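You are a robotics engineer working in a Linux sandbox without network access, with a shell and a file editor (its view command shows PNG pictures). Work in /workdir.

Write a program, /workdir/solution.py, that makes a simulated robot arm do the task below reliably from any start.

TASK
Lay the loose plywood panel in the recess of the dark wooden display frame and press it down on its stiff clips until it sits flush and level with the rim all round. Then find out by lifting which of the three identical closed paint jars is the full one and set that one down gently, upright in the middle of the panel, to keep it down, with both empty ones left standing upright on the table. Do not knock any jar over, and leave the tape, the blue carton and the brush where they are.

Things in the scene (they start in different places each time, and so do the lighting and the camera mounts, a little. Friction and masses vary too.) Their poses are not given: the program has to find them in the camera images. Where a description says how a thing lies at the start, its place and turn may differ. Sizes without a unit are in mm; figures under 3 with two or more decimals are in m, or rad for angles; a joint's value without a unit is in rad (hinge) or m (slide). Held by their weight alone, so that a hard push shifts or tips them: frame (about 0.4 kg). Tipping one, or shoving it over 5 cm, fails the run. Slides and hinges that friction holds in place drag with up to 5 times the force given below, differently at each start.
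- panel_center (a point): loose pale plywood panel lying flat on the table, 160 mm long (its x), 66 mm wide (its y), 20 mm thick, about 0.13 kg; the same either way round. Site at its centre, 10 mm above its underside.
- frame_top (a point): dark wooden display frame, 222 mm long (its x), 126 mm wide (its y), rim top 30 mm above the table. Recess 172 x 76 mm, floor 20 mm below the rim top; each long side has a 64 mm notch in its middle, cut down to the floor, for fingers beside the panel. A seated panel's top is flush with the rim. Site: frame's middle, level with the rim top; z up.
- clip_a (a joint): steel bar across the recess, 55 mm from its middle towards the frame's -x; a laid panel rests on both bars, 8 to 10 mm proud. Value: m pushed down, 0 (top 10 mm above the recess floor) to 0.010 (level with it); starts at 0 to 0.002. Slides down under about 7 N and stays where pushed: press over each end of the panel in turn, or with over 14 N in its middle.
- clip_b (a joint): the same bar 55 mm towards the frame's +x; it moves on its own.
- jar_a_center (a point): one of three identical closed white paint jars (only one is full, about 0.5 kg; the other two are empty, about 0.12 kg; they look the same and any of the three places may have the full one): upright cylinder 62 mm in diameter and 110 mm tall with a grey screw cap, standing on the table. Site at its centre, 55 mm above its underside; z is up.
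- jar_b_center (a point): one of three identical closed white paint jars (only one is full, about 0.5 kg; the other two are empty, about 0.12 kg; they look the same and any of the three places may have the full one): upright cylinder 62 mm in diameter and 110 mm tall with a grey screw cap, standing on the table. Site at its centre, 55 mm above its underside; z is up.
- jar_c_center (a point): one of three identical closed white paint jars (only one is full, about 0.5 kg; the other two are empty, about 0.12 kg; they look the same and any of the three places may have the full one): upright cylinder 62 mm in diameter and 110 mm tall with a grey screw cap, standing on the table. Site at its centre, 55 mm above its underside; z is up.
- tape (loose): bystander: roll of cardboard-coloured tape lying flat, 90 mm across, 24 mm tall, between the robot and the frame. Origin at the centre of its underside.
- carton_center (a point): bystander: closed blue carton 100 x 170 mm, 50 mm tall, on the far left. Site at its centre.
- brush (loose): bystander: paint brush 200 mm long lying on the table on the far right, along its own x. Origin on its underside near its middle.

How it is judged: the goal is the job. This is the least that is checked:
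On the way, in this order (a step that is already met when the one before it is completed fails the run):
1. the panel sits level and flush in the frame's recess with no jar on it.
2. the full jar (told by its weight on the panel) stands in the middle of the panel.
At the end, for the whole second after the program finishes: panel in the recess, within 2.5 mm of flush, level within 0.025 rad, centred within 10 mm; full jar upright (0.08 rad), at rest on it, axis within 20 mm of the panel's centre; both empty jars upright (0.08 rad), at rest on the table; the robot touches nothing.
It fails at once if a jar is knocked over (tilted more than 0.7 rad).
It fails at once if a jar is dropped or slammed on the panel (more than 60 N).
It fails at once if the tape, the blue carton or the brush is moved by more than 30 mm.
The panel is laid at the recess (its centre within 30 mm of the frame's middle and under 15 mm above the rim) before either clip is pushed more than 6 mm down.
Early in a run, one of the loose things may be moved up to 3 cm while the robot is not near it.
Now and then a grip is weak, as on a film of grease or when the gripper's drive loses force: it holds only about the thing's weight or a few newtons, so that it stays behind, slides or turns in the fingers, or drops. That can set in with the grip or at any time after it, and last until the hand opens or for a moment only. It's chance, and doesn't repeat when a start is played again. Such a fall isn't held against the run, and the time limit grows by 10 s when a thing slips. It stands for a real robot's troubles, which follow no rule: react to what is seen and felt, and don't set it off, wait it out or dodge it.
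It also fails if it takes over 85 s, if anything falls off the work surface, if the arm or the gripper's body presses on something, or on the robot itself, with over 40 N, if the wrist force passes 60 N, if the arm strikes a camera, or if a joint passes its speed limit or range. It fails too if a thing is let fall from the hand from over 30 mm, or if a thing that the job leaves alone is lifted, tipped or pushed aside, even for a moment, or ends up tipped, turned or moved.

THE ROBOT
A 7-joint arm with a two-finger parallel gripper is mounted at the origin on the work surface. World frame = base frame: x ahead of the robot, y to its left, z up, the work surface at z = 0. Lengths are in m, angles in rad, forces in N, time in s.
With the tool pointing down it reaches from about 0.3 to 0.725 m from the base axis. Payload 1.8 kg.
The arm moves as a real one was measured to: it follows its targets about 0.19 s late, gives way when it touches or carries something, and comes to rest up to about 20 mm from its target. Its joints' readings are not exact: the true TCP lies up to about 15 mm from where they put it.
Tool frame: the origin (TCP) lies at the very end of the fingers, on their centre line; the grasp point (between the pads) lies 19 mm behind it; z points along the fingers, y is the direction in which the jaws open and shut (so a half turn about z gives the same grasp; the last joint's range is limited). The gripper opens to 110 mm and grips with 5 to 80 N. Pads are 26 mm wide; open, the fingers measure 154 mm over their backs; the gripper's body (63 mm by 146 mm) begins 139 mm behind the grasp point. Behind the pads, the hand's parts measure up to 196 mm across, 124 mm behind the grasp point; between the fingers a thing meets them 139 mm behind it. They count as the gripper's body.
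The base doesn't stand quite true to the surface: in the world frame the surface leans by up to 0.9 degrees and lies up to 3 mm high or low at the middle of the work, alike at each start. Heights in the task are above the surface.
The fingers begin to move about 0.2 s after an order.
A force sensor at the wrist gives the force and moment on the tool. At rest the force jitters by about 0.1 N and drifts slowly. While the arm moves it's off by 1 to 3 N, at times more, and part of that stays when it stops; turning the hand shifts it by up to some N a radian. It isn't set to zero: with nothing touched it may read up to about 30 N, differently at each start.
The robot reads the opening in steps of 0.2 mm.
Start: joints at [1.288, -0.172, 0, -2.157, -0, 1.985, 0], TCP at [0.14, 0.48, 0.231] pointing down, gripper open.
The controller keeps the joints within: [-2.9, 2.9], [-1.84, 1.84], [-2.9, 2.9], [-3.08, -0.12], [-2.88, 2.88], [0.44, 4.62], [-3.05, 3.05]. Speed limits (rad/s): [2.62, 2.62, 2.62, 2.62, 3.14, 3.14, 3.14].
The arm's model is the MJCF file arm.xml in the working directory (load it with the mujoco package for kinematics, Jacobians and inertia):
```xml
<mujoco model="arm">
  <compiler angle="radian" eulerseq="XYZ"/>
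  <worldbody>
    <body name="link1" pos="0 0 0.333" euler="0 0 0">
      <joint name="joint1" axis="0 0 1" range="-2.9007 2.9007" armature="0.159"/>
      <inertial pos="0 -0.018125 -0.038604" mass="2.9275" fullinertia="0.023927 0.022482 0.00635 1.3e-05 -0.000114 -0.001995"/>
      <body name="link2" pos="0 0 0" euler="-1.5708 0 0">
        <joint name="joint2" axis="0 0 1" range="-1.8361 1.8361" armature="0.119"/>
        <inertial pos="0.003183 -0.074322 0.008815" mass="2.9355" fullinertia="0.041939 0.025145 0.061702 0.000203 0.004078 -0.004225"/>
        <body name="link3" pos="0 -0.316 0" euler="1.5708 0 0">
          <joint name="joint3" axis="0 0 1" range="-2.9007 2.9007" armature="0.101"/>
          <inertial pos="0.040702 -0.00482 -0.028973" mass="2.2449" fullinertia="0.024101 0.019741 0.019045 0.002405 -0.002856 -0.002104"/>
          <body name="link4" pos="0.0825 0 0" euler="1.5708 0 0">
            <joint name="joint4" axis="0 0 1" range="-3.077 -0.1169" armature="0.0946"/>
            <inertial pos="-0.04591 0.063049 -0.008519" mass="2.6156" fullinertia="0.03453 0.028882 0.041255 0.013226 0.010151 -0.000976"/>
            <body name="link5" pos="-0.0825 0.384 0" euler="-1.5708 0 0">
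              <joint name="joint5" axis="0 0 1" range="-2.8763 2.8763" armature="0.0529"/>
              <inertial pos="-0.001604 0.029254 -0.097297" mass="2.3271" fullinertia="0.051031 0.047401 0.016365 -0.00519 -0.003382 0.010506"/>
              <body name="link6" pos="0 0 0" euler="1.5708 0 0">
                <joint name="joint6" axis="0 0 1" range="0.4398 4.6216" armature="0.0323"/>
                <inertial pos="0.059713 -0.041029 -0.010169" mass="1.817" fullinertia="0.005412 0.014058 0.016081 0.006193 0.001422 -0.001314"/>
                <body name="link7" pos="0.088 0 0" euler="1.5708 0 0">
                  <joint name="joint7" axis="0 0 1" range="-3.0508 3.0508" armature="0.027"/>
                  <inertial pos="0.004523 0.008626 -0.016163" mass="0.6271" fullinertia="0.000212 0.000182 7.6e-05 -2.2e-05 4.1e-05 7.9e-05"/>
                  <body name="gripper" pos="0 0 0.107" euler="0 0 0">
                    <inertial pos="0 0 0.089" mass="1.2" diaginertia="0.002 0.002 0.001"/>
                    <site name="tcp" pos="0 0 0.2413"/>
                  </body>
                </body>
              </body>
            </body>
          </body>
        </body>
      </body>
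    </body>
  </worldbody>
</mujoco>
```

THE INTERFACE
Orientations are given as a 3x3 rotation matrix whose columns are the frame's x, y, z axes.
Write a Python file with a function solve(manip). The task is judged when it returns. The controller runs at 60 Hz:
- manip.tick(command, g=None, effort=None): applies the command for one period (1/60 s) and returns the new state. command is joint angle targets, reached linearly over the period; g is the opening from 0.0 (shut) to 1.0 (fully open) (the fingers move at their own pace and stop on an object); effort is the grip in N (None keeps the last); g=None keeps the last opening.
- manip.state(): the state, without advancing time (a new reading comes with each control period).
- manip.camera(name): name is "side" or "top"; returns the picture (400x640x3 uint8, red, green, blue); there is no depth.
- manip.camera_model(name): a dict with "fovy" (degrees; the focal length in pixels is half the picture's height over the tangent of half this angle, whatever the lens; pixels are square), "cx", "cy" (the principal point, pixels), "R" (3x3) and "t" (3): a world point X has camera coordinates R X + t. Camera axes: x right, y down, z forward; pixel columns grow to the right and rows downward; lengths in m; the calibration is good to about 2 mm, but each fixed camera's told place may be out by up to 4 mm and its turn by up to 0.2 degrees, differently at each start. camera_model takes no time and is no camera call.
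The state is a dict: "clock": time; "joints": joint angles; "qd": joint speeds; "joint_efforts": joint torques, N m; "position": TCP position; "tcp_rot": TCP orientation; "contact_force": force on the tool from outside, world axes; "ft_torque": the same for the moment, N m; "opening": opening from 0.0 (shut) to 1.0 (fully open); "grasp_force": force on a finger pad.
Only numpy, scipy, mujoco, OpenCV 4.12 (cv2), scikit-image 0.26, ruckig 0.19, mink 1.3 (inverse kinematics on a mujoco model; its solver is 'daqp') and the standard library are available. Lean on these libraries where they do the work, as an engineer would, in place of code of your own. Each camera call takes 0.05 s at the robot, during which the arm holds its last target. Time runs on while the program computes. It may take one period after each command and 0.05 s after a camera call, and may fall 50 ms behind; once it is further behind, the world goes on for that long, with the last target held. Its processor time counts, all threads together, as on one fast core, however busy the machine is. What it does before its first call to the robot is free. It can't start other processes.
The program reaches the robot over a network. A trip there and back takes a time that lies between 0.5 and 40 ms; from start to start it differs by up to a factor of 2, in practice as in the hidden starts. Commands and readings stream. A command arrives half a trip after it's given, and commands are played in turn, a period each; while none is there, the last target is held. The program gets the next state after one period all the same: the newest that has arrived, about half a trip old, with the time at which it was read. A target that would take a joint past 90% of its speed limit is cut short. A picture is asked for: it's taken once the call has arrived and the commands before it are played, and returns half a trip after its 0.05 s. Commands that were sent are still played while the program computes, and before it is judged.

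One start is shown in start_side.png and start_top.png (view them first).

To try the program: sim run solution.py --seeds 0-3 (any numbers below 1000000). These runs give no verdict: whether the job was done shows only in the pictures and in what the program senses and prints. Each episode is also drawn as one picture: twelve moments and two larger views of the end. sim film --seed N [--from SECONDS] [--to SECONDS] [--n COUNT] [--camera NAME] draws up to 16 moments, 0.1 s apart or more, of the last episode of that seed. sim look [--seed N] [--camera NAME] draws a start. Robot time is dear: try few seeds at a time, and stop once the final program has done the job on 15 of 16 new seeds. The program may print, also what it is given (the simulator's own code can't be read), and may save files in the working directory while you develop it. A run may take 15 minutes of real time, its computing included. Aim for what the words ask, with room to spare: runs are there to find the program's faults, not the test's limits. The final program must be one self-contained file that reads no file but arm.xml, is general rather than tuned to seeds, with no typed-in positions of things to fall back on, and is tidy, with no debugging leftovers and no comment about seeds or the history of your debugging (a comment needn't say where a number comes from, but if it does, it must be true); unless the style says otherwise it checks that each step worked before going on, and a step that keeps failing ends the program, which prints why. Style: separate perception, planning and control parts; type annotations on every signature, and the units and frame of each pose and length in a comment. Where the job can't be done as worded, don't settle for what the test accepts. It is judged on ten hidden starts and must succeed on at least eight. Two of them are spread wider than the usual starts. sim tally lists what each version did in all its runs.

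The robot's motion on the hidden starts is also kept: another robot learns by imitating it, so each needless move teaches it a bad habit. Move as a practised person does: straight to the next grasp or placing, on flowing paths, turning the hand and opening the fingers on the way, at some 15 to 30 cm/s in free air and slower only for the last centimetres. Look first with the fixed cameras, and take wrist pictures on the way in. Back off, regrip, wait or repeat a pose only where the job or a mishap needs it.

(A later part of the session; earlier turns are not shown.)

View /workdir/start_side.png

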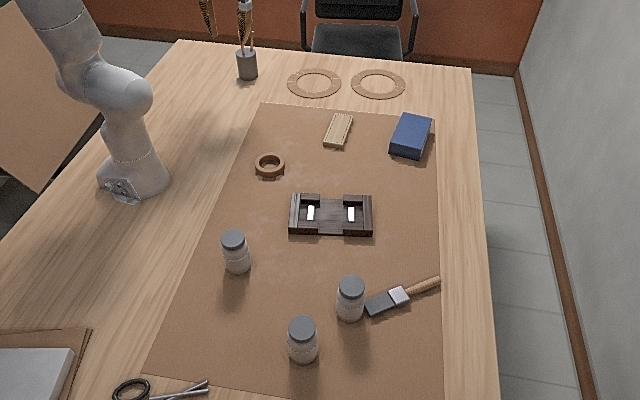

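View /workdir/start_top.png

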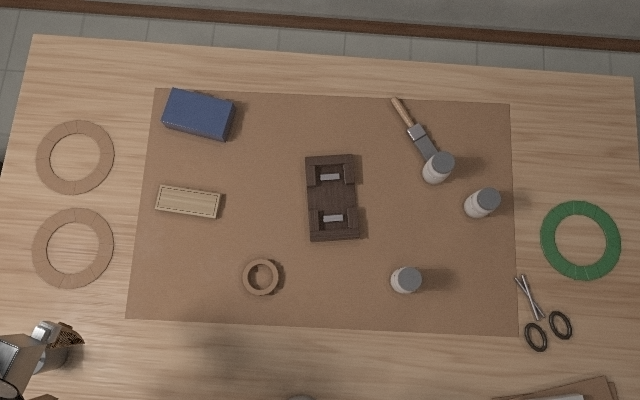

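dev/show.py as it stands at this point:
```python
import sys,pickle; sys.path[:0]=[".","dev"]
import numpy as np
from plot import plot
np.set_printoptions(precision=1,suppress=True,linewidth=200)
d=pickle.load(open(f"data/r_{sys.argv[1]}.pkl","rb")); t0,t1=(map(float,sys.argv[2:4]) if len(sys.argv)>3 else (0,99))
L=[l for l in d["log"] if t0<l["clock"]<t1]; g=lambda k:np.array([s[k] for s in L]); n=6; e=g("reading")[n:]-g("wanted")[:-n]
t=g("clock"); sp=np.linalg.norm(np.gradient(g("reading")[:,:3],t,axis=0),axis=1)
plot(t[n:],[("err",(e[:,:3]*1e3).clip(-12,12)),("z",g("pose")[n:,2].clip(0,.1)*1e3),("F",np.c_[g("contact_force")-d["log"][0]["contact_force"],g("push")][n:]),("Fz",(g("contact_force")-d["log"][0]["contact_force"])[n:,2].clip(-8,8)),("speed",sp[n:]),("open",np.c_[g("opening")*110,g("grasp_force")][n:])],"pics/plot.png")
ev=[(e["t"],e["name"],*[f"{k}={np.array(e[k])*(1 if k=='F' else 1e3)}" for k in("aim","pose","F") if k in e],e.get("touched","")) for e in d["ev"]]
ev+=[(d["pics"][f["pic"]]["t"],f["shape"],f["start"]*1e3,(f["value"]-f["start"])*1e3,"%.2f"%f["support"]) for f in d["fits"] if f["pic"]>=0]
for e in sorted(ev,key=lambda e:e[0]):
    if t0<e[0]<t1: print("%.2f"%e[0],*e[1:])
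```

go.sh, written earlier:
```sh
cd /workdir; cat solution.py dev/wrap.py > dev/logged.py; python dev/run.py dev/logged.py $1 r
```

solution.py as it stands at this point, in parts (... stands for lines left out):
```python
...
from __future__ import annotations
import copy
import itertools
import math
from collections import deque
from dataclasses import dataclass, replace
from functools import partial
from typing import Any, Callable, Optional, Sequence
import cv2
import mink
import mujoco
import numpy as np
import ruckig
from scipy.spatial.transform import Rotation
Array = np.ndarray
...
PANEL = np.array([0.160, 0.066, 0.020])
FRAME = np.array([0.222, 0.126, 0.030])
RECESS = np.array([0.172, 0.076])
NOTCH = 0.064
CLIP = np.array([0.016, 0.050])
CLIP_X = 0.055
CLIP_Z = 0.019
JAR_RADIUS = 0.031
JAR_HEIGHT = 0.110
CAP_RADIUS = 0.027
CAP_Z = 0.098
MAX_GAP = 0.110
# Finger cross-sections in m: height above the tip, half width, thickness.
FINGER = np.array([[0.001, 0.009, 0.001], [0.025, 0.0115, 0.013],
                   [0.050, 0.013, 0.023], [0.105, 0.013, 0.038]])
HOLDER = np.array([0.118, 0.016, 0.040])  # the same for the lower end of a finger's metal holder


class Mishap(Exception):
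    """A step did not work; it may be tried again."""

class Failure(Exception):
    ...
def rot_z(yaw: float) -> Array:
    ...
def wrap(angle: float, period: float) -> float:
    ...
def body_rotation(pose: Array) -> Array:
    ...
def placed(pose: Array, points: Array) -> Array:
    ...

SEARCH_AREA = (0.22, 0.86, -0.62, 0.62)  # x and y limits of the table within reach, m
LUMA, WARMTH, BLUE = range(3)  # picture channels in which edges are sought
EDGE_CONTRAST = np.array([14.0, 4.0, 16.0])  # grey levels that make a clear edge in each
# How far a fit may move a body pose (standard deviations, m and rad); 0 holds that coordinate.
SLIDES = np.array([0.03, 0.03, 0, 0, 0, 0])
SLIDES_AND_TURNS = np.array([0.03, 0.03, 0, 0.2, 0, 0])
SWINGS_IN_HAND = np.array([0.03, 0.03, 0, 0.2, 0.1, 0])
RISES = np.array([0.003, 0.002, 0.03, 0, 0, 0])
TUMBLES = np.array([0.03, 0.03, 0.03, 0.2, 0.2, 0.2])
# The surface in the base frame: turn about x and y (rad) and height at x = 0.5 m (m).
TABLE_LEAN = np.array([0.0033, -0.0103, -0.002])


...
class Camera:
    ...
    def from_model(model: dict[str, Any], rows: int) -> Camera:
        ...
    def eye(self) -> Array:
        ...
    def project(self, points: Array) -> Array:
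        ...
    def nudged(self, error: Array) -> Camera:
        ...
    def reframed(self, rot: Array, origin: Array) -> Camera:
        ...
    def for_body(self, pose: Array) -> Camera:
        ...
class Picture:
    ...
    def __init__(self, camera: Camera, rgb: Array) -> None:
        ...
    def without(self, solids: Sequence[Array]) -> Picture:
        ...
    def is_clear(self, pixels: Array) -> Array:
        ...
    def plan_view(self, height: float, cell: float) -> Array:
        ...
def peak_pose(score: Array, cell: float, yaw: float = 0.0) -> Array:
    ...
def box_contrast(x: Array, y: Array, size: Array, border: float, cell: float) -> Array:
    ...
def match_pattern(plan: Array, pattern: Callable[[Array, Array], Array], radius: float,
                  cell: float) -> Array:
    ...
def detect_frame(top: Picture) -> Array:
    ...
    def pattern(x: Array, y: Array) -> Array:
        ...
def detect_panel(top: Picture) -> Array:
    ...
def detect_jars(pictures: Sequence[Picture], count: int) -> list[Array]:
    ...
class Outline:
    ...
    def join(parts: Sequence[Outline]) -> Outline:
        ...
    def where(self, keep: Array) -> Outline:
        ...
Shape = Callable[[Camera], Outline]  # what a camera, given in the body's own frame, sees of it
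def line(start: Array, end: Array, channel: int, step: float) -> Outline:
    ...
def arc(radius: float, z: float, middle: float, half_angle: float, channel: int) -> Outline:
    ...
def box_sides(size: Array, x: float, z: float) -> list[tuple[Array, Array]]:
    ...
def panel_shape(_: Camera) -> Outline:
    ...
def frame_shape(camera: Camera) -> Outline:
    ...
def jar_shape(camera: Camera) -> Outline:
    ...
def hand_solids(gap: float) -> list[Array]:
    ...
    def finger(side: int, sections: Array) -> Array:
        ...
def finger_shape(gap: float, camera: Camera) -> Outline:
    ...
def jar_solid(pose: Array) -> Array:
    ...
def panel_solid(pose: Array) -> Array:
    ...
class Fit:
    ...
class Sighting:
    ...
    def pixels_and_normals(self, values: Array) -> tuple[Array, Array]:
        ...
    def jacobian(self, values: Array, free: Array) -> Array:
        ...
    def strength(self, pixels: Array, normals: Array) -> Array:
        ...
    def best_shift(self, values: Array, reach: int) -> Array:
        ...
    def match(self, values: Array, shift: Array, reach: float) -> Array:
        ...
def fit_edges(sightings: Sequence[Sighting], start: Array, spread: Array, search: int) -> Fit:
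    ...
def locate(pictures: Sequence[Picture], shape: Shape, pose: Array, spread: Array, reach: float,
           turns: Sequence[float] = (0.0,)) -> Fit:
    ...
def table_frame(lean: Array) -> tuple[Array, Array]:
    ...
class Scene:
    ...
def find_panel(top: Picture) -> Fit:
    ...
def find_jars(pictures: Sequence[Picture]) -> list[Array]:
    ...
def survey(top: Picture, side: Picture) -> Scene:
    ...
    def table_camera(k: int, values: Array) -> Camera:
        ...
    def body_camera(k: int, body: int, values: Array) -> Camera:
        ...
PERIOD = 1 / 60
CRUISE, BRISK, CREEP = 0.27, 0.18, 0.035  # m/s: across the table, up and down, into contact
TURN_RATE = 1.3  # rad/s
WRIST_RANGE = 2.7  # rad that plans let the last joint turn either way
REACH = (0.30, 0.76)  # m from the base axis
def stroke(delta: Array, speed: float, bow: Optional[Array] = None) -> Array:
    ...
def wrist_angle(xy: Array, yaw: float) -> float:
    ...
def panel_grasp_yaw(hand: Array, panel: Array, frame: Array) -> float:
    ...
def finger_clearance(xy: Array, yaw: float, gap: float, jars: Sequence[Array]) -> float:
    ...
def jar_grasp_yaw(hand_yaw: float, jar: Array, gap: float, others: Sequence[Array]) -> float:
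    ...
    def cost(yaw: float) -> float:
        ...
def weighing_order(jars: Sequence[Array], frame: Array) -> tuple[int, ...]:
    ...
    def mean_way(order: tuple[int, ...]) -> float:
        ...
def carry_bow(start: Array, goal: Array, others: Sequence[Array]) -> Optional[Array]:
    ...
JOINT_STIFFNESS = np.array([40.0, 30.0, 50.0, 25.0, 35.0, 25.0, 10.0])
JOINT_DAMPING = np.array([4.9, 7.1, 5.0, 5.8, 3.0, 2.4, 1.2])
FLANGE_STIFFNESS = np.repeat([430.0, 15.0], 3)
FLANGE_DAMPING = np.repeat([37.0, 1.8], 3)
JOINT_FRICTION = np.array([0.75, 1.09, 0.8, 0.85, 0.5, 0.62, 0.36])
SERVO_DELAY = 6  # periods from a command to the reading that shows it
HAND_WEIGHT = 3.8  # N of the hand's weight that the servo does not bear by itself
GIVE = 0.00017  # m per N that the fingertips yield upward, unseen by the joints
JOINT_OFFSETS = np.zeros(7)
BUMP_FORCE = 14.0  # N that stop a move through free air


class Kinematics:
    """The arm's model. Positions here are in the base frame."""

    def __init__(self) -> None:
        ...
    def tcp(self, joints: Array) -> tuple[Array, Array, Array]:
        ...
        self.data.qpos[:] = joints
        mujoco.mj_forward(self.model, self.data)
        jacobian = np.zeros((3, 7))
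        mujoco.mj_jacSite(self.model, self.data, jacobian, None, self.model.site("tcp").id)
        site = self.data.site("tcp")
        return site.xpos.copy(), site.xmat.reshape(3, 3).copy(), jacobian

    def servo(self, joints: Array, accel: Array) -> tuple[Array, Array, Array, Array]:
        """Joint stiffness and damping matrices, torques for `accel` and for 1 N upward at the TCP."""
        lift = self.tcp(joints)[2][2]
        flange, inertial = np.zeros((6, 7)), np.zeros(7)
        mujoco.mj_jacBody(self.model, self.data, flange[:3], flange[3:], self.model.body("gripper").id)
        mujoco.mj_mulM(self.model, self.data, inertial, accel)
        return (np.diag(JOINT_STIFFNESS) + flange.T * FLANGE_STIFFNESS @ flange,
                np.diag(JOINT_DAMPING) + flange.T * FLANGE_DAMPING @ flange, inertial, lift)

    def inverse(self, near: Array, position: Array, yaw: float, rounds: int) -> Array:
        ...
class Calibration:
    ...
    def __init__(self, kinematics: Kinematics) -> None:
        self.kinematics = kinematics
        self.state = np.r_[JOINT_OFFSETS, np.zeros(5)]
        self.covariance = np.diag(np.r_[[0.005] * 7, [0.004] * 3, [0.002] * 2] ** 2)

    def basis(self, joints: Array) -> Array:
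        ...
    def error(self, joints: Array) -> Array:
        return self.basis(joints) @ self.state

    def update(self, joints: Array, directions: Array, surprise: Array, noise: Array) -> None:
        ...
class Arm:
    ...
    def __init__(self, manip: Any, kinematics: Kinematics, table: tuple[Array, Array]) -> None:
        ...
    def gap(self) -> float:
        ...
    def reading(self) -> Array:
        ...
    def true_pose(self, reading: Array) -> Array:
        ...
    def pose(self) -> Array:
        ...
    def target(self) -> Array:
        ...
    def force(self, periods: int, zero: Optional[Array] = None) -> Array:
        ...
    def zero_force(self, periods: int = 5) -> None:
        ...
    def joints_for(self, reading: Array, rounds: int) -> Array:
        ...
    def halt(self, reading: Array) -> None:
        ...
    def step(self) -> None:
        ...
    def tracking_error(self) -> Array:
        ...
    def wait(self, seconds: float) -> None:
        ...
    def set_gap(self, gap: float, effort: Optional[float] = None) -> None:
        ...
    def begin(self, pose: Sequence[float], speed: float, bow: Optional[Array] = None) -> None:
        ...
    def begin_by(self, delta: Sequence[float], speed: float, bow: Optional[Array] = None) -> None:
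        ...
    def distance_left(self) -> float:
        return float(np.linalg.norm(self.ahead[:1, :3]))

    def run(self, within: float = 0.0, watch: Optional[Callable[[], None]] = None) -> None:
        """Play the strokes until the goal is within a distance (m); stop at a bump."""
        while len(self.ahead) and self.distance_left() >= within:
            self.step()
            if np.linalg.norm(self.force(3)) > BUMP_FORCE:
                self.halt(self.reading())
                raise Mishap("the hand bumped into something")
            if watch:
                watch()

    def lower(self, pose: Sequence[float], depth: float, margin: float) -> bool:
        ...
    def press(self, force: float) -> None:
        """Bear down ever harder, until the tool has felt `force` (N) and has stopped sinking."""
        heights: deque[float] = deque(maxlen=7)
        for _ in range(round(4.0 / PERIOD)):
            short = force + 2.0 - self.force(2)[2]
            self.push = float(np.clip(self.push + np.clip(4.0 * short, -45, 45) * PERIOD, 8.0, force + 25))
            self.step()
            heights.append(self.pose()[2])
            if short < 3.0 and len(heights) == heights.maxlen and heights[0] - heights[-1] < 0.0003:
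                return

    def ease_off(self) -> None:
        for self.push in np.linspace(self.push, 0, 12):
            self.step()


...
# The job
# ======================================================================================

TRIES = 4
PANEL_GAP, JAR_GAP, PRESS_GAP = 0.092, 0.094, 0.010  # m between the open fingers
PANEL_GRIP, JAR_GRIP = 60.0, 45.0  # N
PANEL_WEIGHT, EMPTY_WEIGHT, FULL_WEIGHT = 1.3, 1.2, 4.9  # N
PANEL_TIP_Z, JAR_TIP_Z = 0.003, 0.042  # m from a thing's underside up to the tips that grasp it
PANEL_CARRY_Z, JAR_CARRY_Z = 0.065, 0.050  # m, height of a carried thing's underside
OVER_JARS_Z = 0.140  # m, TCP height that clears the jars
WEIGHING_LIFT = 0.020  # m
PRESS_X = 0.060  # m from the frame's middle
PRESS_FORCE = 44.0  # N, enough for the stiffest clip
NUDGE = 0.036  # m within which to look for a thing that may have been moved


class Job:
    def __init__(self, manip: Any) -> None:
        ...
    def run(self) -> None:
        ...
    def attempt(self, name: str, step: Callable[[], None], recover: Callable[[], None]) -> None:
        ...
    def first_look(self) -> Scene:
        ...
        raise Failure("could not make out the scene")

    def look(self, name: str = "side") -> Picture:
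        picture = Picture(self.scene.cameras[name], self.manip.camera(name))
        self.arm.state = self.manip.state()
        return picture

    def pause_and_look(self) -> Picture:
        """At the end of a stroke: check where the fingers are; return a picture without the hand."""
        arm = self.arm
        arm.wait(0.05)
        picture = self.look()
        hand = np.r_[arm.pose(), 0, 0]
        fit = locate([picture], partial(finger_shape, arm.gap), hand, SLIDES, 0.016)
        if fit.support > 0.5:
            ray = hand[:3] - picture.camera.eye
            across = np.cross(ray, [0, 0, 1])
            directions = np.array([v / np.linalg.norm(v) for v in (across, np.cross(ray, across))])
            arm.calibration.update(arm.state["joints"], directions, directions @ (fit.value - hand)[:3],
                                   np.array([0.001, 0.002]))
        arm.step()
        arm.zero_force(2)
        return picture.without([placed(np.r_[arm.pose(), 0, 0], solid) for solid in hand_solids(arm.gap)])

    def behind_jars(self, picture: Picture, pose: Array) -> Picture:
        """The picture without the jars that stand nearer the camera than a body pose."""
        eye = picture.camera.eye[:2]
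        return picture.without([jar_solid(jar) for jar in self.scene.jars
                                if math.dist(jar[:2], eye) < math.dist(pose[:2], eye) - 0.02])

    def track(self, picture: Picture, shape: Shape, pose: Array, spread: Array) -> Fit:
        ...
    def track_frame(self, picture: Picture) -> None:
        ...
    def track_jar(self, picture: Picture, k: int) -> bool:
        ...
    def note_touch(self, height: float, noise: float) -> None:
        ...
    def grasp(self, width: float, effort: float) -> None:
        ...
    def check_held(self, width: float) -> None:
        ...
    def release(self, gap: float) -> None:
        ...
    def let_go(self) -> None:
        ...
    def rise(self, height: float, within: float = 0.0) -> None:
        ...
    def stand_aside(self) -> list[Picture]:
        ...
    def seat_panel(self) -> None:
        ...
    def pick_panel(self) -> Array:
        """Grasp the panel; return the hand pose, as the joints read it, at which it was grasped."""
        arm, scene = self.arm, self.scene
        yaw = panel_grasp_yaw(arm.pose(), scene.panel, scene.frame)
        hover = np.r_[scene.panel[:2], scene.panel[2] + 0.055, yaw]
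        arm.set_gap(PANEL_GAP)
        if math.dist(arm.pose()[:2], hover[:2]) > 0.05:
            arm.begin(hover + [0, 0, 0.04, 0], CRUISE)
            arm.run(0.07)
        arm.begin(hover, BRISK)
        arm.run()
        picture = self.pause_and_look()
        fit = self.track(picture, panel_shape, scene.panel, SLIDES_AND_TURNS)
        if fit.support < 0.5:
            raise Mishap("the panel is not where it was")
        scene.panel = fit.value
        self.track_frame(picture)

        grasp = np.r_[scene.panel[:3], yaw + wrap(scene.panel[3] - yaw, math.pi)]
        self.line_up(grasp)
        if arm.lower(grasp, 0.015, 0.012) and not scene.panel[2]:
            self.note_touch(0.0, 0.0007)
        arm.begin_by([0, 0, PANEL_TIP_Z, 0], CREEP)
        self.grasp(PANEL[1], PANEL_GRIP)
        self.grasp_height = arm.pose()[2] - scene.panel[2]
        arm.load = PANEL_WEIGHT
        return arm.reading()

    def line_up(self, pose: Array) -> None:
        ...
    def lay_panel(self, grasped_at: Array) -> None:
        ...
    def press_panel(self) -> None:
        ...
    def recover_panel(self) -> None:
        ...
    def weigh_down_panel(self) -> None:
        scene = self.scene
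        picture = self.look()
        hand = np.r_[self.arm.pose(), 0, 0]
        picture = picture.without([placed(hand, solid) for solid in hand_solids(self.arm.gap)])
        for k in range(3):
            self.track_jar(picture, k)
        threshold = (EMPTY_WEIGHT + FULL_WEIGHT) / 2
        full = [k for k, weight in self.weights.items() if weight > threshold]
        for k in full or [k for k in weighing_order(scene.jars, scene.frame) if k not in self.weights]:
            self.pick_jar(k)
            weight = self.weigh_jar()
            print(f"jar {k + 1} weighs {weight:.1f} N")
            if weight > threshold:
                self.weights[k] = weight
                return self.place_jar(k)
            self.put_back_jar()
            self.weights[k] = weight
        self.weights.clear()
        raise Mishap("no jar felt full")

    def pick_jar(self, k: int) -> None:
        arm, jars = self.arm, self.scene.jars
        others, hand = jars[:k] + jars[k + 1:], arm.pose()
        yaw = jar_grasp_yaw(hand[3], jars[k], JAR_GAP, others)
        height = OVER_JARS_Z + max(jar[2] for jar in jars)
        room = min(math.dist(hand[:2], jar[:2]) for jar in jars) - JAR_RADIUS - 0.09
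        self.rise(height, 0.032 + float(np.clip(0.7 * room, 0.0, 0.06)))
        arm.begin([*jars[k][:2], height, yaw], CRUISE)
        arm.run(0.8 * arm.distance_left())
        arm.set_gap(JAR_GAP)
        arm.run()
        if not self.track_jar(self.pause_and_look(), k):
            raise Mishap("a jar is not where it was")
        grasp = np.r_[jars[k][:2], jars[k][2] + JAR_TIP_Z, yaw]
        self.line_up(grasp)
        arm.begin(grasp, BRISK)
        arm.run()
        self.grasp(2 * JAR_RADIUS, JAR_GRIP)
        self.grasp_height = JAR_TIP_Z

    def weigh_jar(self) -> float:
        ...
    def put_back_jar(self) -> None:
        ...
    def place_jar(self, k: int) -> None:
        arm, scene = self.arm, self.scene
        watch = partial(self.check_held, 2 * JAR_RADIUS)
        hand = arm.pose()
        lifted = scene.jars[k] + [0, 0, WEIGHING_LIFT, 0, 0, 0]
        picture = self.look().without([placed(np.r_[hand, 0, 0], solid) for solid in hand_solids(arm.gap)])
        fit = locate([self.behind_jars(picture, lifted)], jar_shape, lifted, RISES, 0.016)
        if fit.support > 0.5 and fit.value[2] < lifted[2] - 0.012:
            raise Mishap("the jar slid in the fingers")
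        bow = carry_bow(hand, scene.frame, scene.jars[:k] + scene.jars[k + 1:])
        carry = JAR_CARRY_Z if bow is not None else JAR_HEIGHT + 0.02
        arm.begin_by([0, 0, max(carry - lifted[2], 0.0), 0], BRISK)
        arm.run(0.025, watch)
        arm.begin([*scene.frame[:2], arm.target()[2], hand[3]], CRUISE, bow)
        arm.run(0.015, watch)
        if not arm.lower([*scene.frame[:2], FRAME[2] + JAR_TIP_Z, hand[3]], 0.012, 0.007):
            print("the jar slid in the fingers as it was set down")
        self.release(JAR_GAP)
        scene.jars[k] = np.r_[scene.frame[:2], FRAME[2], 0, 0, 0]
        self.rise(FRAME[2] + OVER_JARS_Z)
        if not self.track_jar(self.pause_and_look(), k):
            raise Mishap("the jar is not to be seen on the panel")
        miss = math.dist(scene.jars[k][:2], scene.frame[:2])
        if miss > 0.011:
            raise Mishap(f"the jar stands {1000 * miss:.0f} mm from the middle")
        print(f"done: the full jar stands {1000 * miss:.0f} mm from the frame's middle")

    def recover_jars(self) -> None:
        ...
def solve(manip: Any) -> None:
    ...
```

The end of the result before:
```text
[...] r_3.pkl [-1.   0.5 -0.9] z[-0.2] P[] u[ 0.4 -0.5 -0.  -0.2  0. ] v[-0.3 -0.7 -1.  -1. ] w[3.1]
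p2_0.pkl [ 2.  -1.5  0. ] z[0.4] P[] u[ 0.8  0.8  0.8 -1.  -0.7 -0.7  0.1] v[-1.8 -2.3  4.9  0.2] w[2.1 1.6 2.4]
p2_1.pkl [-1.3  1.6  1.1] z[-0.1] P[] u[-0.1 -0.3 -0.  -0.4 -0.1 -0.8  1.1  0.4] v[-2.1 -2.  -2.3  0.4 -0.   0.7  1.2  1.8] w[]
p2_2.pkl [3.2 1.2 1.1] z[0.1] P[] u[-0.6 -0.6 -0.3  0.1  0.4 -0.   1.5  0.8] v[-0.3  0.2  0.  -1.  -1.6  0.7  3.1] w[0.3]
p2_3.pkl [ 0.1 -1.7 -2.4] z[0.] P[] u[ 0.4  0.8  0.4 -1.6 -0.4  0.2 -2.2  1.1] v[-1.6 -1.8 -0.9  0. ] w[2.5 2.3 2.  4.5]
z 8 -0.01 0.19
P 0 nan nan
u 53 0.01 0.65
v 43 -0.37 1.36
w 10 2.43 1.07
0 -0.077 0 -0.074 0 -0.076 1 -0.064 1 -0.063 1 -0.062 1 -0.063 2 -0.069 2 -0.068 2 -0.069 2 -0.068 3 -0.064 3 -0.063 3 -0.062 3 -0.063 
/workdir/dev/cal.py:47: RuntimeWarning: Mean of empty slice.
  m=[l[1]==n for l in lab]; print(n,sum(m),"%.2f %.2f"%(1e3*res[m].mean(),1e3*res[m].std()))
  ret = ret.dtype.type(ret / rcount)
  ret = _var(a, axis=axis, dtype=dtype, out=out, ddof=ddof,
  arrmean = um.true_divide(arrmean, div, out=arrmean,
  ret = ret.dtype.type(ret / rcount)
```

```bash
cd /workdir; cp data/r_0.pkl data/old/a0.pkl; cp data/r_1.pkl data/old/a1.pkl; cp data/r_2.pkl data/old/a2.pkl; cp data/r_3.pkl data/old/a3.pkl
python - <<'E'
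s=open("solution.py").read()
def rep(a,b):
    global s
    assert s.count(a)==1,(s.count(a),a); s=s.replace(a,b)
rep("[[0.001, 0.009, 0.001], [0.025, 0.0115, 0.013],\n                   [0.050, 0.013, 0.023], [0.105, 0.013, 0.038]]","[[0.004, 0.010, 0.001], [0.029, 0.012, 0.013],\n                   [0.054, 0.013, 0.023], [0.112, 0.013, 0.038]]")
rep("[0.03, 0.03, 0, 0.2, 0.1, 0]","[0.03, 0.03, 0, 0, 0.1, 0]")
rep("GIVE = 0.00017","GIVE = 0.00007")
rep("JOINT_OFFSETS = np.zeros(7)\n","""# Starting guess for the true joint angles less their readings, fitted to pictures and touches.
JOINT_OFFSETS = np.array([6.9, 2.8, 3.6, -3.0, 6.1, 0.7, 0.0]) * 1e-3  # rad
JOINT_SAG = np.array([1, 1, 1, 1, 2, 2, 2]) * 1.18e-4  # rad per N m of gravity torque
""")
rep("""    def servo(self, joints""","""    def sag(self, joints: Array) -> Array:
        \"\"\"How far (m) the arm's weight bends the TCP from where the joints put it.\"\"\"
        return -self.tcp(joints)[2] @ (JOINT_SAG * self.data.qfrc_bias)

    def servo(self, joints""")
rep("return self.basis(joints) @ self.state\n","return self.basis(joints) @ self.state + self.kinematics.sag(joints)\n")
rep("[0.005] * 7, [0.004] * 3","[0.002] * 7, [0.003] * 3")
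rep("""        return float(np.linalg.norm(self.ahead[:1, :3]))""","""        \"\"\"Way (m) still to go, counting a turn by the way the fingers' backs go.\"\"\"
        return float(np.linalg.norm(self.ahead[:1] * [1, 1, 1, 0.1]))""")
rep("if np.linalg.norm(self.force(3)) > BUMP_FORCE:","if np.linalg.norm(self.force(3)) > max(BUMP_FORCE, np.linalg.norm(self.force(8))):")
rep("""        for self.push in np.linspace(self.push, 0, 12):
            self.step()""","""        \"\"\"Stop pressing, and stay at the height reached.\"\"\"
        self.halt(np.r_[self.goal[:2], self.reading()[2], self.goal[3]])
        for push in np.linspace(0.7 * self.push, 0, 8):
            self.push = push
            self.step()""")
rep("np.clip(4.0 * short, -45, 45)","np.clip(5.0 * short, -50, 50)")
a=s.index("    def pause_and_look"); b=s.index("    def behind_jars")
s=s[:a]+'''    def look_past_hand(self) -> Picture:
        """A side picture with the hand masked out. A hand at rest is first located in it."""
        arm = self.arm
        picture = self.look()
        if np.linalg.norm(arm.state["qd"]) < 0.03 and not len(arm.ahead):
            hand = np.r_[arm.pose(), 0, 0]
            fit = locate([picture], partial(finger_shape, arm.gap), hand, SLIDES, 0.010)
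            if fit.support > 0.6:
                ray = hand[:3] - picture.camera.eye
                across = np.cross(ray, [0, 0, 1])
                directions = np.array([v / np.linalg.norm(v) for v in (across, np.cross(ray, across))])
                arm.calibration.update(arm.state["joints"], directions, directions @ (fit.value - hand)[:3],
                                       np.array([0.001, 0.002]))
        return picture.without([placed(np.r_[arm.pose(), 0, 0], solid) for solid in hand_solids(arm.gap)])

    def pause_and_look(self) -> Picture:
        self.arm.wait(0.04)
        picture = self.look_past_hand()
        self.arm.step()
        self.arm.zero_force(2)
        return picture

'''+s[b:]
rep("""        arm.begin(hover, BRISK)
        arm.run()
        picture = self.pause_and_look()
""","""        arm.begin(hover, BRISK)
        arm.run(0.003)
        picture = self.look_past_hand()
""")
rep("""        grasp = np.r_[scene.panel[:3], yaw + wrap(scene.panel[3] - yaw, math.pi)]
        self.line_up(grasp)
        if arm.lower(grasp, 0.015, 0.012) and not scene.panel[2]:
            self.note_touch(0.0, 0.0007)
        arm.begin_by([0, 0, PANEL_TIP_Z, 0], CREEP)
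""","""        grasp = np.r_[scene.panel[:2], scene.panel[2] + PANEL_TIP_Z, yaw + wrap(scene.panel[3] - yaw, math.pi)]
        self.line_up(grasp)
        if arm.lower(grasp, 0.0, 0.006):
            if arm.pose()[2] > scene.panel[2] + PANEL[2] - 0.006:
                raise Mishap("a finger landed on something beside the panel")
            arm.begin_by([0, 0, 0.003, 0], CREEP)
""")
rep("PANEL_TIP_Z, JAR_TIP_Z = 0.003","PANEL_TIP_Z, JAR_TIP_Z = 0.004")
rep("OVER_JARS_Z = 0.140","OVER_JARS_Z = 0.145")
rep("""        picture = self.look()
        hand = np.r_[self.arm.pose(), 0, 0]
        picture = picture.without([placed(hand, solid) for solid in hand_solids(self.arm.gap)])
        for k in range(3):""","""        picture = self.look_past_hand()
        for k in range(3):""")
rep("""        arm.run()
        if not self.track_jar(self.pause_and_look(), k):
            raise Mishap("a jar is not where it was")
        grasp = np.r_[jars[k][:2], jars[k][2] + JAR_TIP_Z, yaw]
        self.line_up(grasp)
        arm.begin(grasp, BRISK)
""","""        arm.run(0.035)
        arm.begin([*jars[k][:2], jars[k][2] + JAR_TIP_Z, yaw], BRISK)
""")
rep("""        picture = self.look().without([placed(np.r_[hand, 0, 0], solid) for solid in hand_solids(arm.gap)])
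""","""        picture = self.look_past_hand()
""")
open("solution.py","w").write(s)
E
bash dev/go.sh 0-3; python dev/show.py 1; python dev/show.py 0
```

View /workdir/pics/plot.png

```text
seed 0: ran (41.82 s, 0.33 s of it while the program computed)
  peaks (forces smoothed over 0.04 s; joint_speed as a share of its limit): {'wrist_N': 44.0, 'joint_speed': 0.47}
  printed:
    trying to seat the panel: the thing slipped out of the fingers
    the panel caught on the rim
    the panel caught on the rim
    the panel caught on the rim
    trying to seat the panel: the panel does not go into the recess
    jar 3 weighs 5.1 N
    done: the full jar stands 3 mm from the frame's middle
seed 1: ran (23.26 s, 0.23 s of it while the program computed)
  peaks (forces smoothed over 0.04 s; joint_speed as a share of its limit): {'wrist_N': 44.42, 'joint_speed': 0.34}
  printed:
    jar 3 weighs 5.5 N
    done: the full jar stands 2 mm from the frame's middle
seed 2: ran (28.74 s, 0.23 s of it while the program computed)
  peaks (forces smoothed over 0.04 s; joint_speed as a share of its limit): {'wrist_N': 44.55, 'joint_speed': 0.36}
  printed:
    jar 1 weighs 1.1 N
    jar 2 weighs 5.0 N
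    done: the full jar stands 1 mm from the frame's middle
seed 3: ran (33.96 s, 0.23 s of it while the program computed)
  peaks (forces smoothed over 0.04 s; joint_speed as a share of its limit): {'wrist_N': 43.43, 'joint_speed': 0.41}
  printed:
    jar 3 weighs 1.6 N
    jar 1 weighs 1.1 N
    jar 2 weighs 5.4 N
    done: the full jar stands 1 mm from the frame's middle
seed 0 drawn, picture: /workdir/pics/film_40_0.png
seed 1 drawn, picture: /workdir/pics/film_40_1.png
seed 2 drawn, picture: /workdir/pics/film_40_2.png
seed 3 drawn, picture: /workdir/pics/film_40_3.png
4 run
2.20 panel_shape [463.1 391.5   0.  -51.    0.    0. ] [0.5 0.1 0.  0.7 0.  0. ] 0.92
2.20 frame_shape [502.8  66.5   0.  315.4   0.    0. ] [-0.3  0.9  0.  -3.6  0.   0. ] 0.94
3.15 lower aim=[463.6 391.7   4.  -50.3] pose=[463.3 391.4   4.5 -52.3] F=[-1.4  0.3  0.2] False
5.75 finger [501.8  68.   47.9 313.3   0.    0. ] [-1.7  0.7  0.   0.   0.   0. ] 0.90
5.75 panel_shape [500.4  68.2  43.9 313.3   0.    0. ] [1.5 3.5 0.  0.  5.4 0. ] 0.90
5.75 frame_shape [502.4  67.4   0.  311.8   0.    0. ] [-0.3  0.5  0.  -4.1  0.   0. ] 0.87
6.56 lower aim=[500.7  64.4  23.2 307.7] pose=[501.2  65.2  26.2 307.4] F=[-1.6  0.3  9.7] True
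8.16 lower aim=[559.4  86.1  39.  307.7] pose=[560.   86.1  41.5 308.2] F=[-0.9 -0.   7. ] True
9.18 press pose=[556.5  85.6  33.9 308.2] F=[ 2.   0.4 43.7] 
10.82 lower aim=[445.   49.7  39.  307.7] pose=[444.6  50.   40.7 307.5] F=[-1.5  0.1  6.5] True
11.91 press pose=[437.7  49.1  31.  307. ] F=[ 3.1 -0.4 44. ] 
13.74 lower aim=[559.4  86.1  32.  307.7] pose=[559.7  85.7  30.5 308. ] F=[-0.8 -0.   6.6] True
14.69 press pose=[558.2  85.5  29.6 308. ] F=[ 1.5  0.3 43.7] 
14.82 jar_shape [ 398.2 -265.6    0.     0.     0.     0. ] [-0.   0.1  0.   0.   0.   0. ] 0.96
14.82 jar_shape [ 474.6 -118.6    0.     0.     0.     0. ] [ 0.3 -1.1  0.   0.   0.   0. ] 0.89
14.82 jar_shape [658.3 -75.1   0.    0.    0.    0. ] [0.2 0.  0.  0.  0.  0. ] 0.92
18.32 finger [659.6 -76.1  60.  307.    0.    0. ] [1.8 0.4 0.  0.  0.  0. ] 0.72
18.32 jar_shape [658.5 -75.1  20.    0.    0.    0. ] [ 0.6 -0.   3.7  0.   0.   0. ] 0.87
20.33 lower aim=[502.2  67.9  72.  307. ] pose=[502.4  67.9  72.3 306.5] F=[-4.6 -2.2 14.6] True
21.67 finger [502.8  68.4 176.8 306.2   0.    0. ] [-0.8  1.1  0.   0.   0.   0. ] 0.80
21.67 jar_shape [502.2  67.9  30.    0.    0.    0. ] [-0.5  1.7  0.   0.   0.   0. ] 0.92
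2.63 panel_shape [  476.6   423.4     0.  -1121.5     0.      0. ] [ 0.1 -0.3  0.  -2.9  0.   0. ] 0.88
2.63 frame_shape [ 667.1  -42.3    0.  -340.5    0.     0. ] [ 0.2  0.3  0.  -2.   0.   0. ] 0.99
3.58 lower aim=[  476.6   423.1     4.  -1124.3] pose=[  476.5   423.2     5.2 -1124.5] F=[ 0.2 -2.7 -0.5] False
5.26 panel_shape [  476.6   423.1     0.  -1124.3     0.      0. ] [-26.  -11.9   0.  -10.7   0.    0. ] 0.81
5.81 panel_shape [  450.6   411.2     0.  -1135.      0.      0. ] [ 0.  -0.1  0.   3.1  0.   0. ] 0.87
5.81 frame_shape [ 667.2  -42.     0.  -342.6    0.     0. ] [ 9.5 13.3  0.   1.   0.   0. ] 1.00
6.76 lower aim=[  450.6   411.1     4.  -1131.9] pose=[  450.5   411.5     4.1 -1133.5] F=[-0.2  0.3 -1.2] False
9.99 finger [ 676.9  -29.3   47.5 -340.5    0.     0. ] [ 1.  -0.5  0.   0.   0.   0. ] 0.78
9.99 panel_shape [ 677.8  -29.6   43.6 -340.5    0.     0. ] [ -4.1 -14.4   0.    0.   55.7   0. ] 0.73
9.99 frame_shape [ 676.7  -28.7    0.  -341.5    0.     0. ] [ 0.3  0.4  0.  -1.9  0.   0. ] 0.98
10.78 lower aim=[ 681.1  -14.    22.8 -343.4] pose=[ 681.6  -13.6   34.6 -342.6] F=[-2.4 -0.3  8.6] True
11.19 finger [ 680.8  -13.6   40.8 -342.7    0.     0. ] [0.1 0.7 0.  0.  0.  0. ] 0.69
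11.19 panel_shape [ 680.8  -13.4   37.1 -342.7    0.     0. ] [ -4.1 -14.7   0.    0.   44.5   0. ] 0.74
11.19 frame_shape [ 677.   -28.3    0.  -343.4    0.     0. ] [0.1 0.1 0.  1.1 0.  0. ] 0.96
11.69 lower aim=[ 681.2  -13.6   22.8 -342.3] pose=[ 681.7  -13.5   34.5 -342.7] F=[-1.8 -0.5  6.6] True
12.11 finger [ 680.9  -13.4   41.1 -342.7    0.     0. ] [0.  0.7 0.  0.  0.  0. ] 0.64
12.11 panel_shape [ 680.9  -13.3   37.4 -342.7    0.     0. ] [ -4.4 -14.6   0.    0.   46.8   0. ] 0.77
12.11 frame_shape [ 677.   -28.3    0.  -342.3    0.     0. ] [-0.  -0.   0.   0.2  0.   0. ] 0.96
12.60 lower aim=[ 681.4  -13.7   22.8 -342.1] pose=[ 682.   -13.4   34.5 -342.7] F=[-1.9  0.5  6.1] True
13.72 lower aim=[ 680.9  -13.3   40.7 -342.7] pose=[ 681.2  -13.4   34.5 -342.7] F=[-2.   0.   6.6] True
14.70 finger [ 681.8  -13.2   76.1 -342.7    0.     0. ] [-0.4 -1.   0.   0.   0.   0. ] 0.82
18.54 panel_shape [ 684.   -12.     0.  -314.2    0.     0. ] [ -0.7   0.3   0.  -38.4   0.    0. ] 0.90
18.54 panel_shape [ 683.3  -11.7    0.  -352.6    0.     0. ] [-4.4 -0.  16.8 16.8 13.7 25.9] 0.94
18.54 frame_shape [ 677.   -28.3    0.  -342.1    0.     0. ] [-0.1 -0.1  0.  -0.8  0.   0. ] 0.97
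21.95 panel_shape [ 678.9  -11.7   16.8 -335.8   13.7   25.9] [ 0.5 -0.1  0.   5.2  0.   0. ] 0.96
21.95 frame_shape [ 676.9  -28.4    0.  -342.9    0.     0. ] [0.1 0.  0.  0.8 0.  0. ] 0.77
22.90 lower aim=[ 679.5  -11.8   20.8 -330.6] pose=[ 679.6  -12.5   21.8 -333.4] F=[ 0.3  0.5 -0.2] False
24.15 finger [ 676.5  -28.3   49.2 -341.3    0.     0. ] [0.2 0.5 0.  0.  0.  0. ] 0.69
24.15 panel_shape [ 676.5  -28.3   44.5 -341.3    0.     0. ] [ 1.9  1.9  0.   0.  26.4  0. ] 0.86
24.15 frame_shape [ 677.   -28.4    0.  -342.1    0.     0. ] [ 0.   0.1  0.  -0.5  0.   0. ] 1.00
25.10 lower aim=[ 675.1  -30.2   23.7 -342.7] pose=[ 675.6  -29.3   20.8 -342.6] F=[-1.7  0.4  7.5] True
26.80 lower aim=[ 733.5  -48.5   39.  -342.7] pose=[ 734.   -49.2   39.2 -342.1] F=[-0.7 -0.5  4.2] True
27.85 press pose=[ 732.3  -49.2   28.9 -342.2] F=[ 3.6 -1.3 43.6] 
29.52 lower aim=[ 620.5   -8.2   39.  -342.7] pose=[ 620.2   -9.2   41.4 -343. ] F=[-1.   0.8  3.9] True
30.60 press pose=[ 613.7   -8.8   29.4 -342.7] F=[ 3.5  0.1 44.1] 
32.38 lower aim=[ 733.5  -48.5   32.  -342.7] pose=[ 733.7  -48.5   33.2 -342.9] F=[-0.7  0.2  4.5] True
33.37 press pose=[ 731.6  -48.4   28.7 -342.9] F=[ 3.2 -0.6 44. ] 
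33.50 jar_shape [ 535.5 -447.3    0.     0.     0.     0. ] [0.1 0.1 0.  0.  0.  0. ] 0.94
33.50 jar_shape [ 340.7 -257.7    0.     0.     0.     0. ] [0. 0. 0. 0. 0. 0.] 0.90
33.50 jar_shape [ 665.5 -214.2    0.     0.     0.     0. ] [-0.  -0.9  0.   0.   0.   0. ] 0.99
36.98 finger [ 666.8 -215.3   60.4 -342.3    0.     0. ] [-1.3 -0.9  0.   0.   0.   0. ] 0.76
36.98 jar_shape [ 665.4 -215.1   20.     0.     0.     0. ] [2.2 0.2 5.  0.  0.  0. ] 0.79
38.92 lower aim=[ 677.   -28.3   72.  -342.3] pose=[ 676.6  -27.5   71.2 -342.4] F=[-4.2 -0.4 12.3] True
40.25 finger [ 678.2  -27.3  176.9 -342.8    0.     0. ] [ 0.3 -0.5  0.   0.   0.   0. ] 0.74
40.25 jar_shape [677.  -28.3  30.    0.    0.    0. ] [1.  2.7 0.  0.  0.  0. ] 0.95
```

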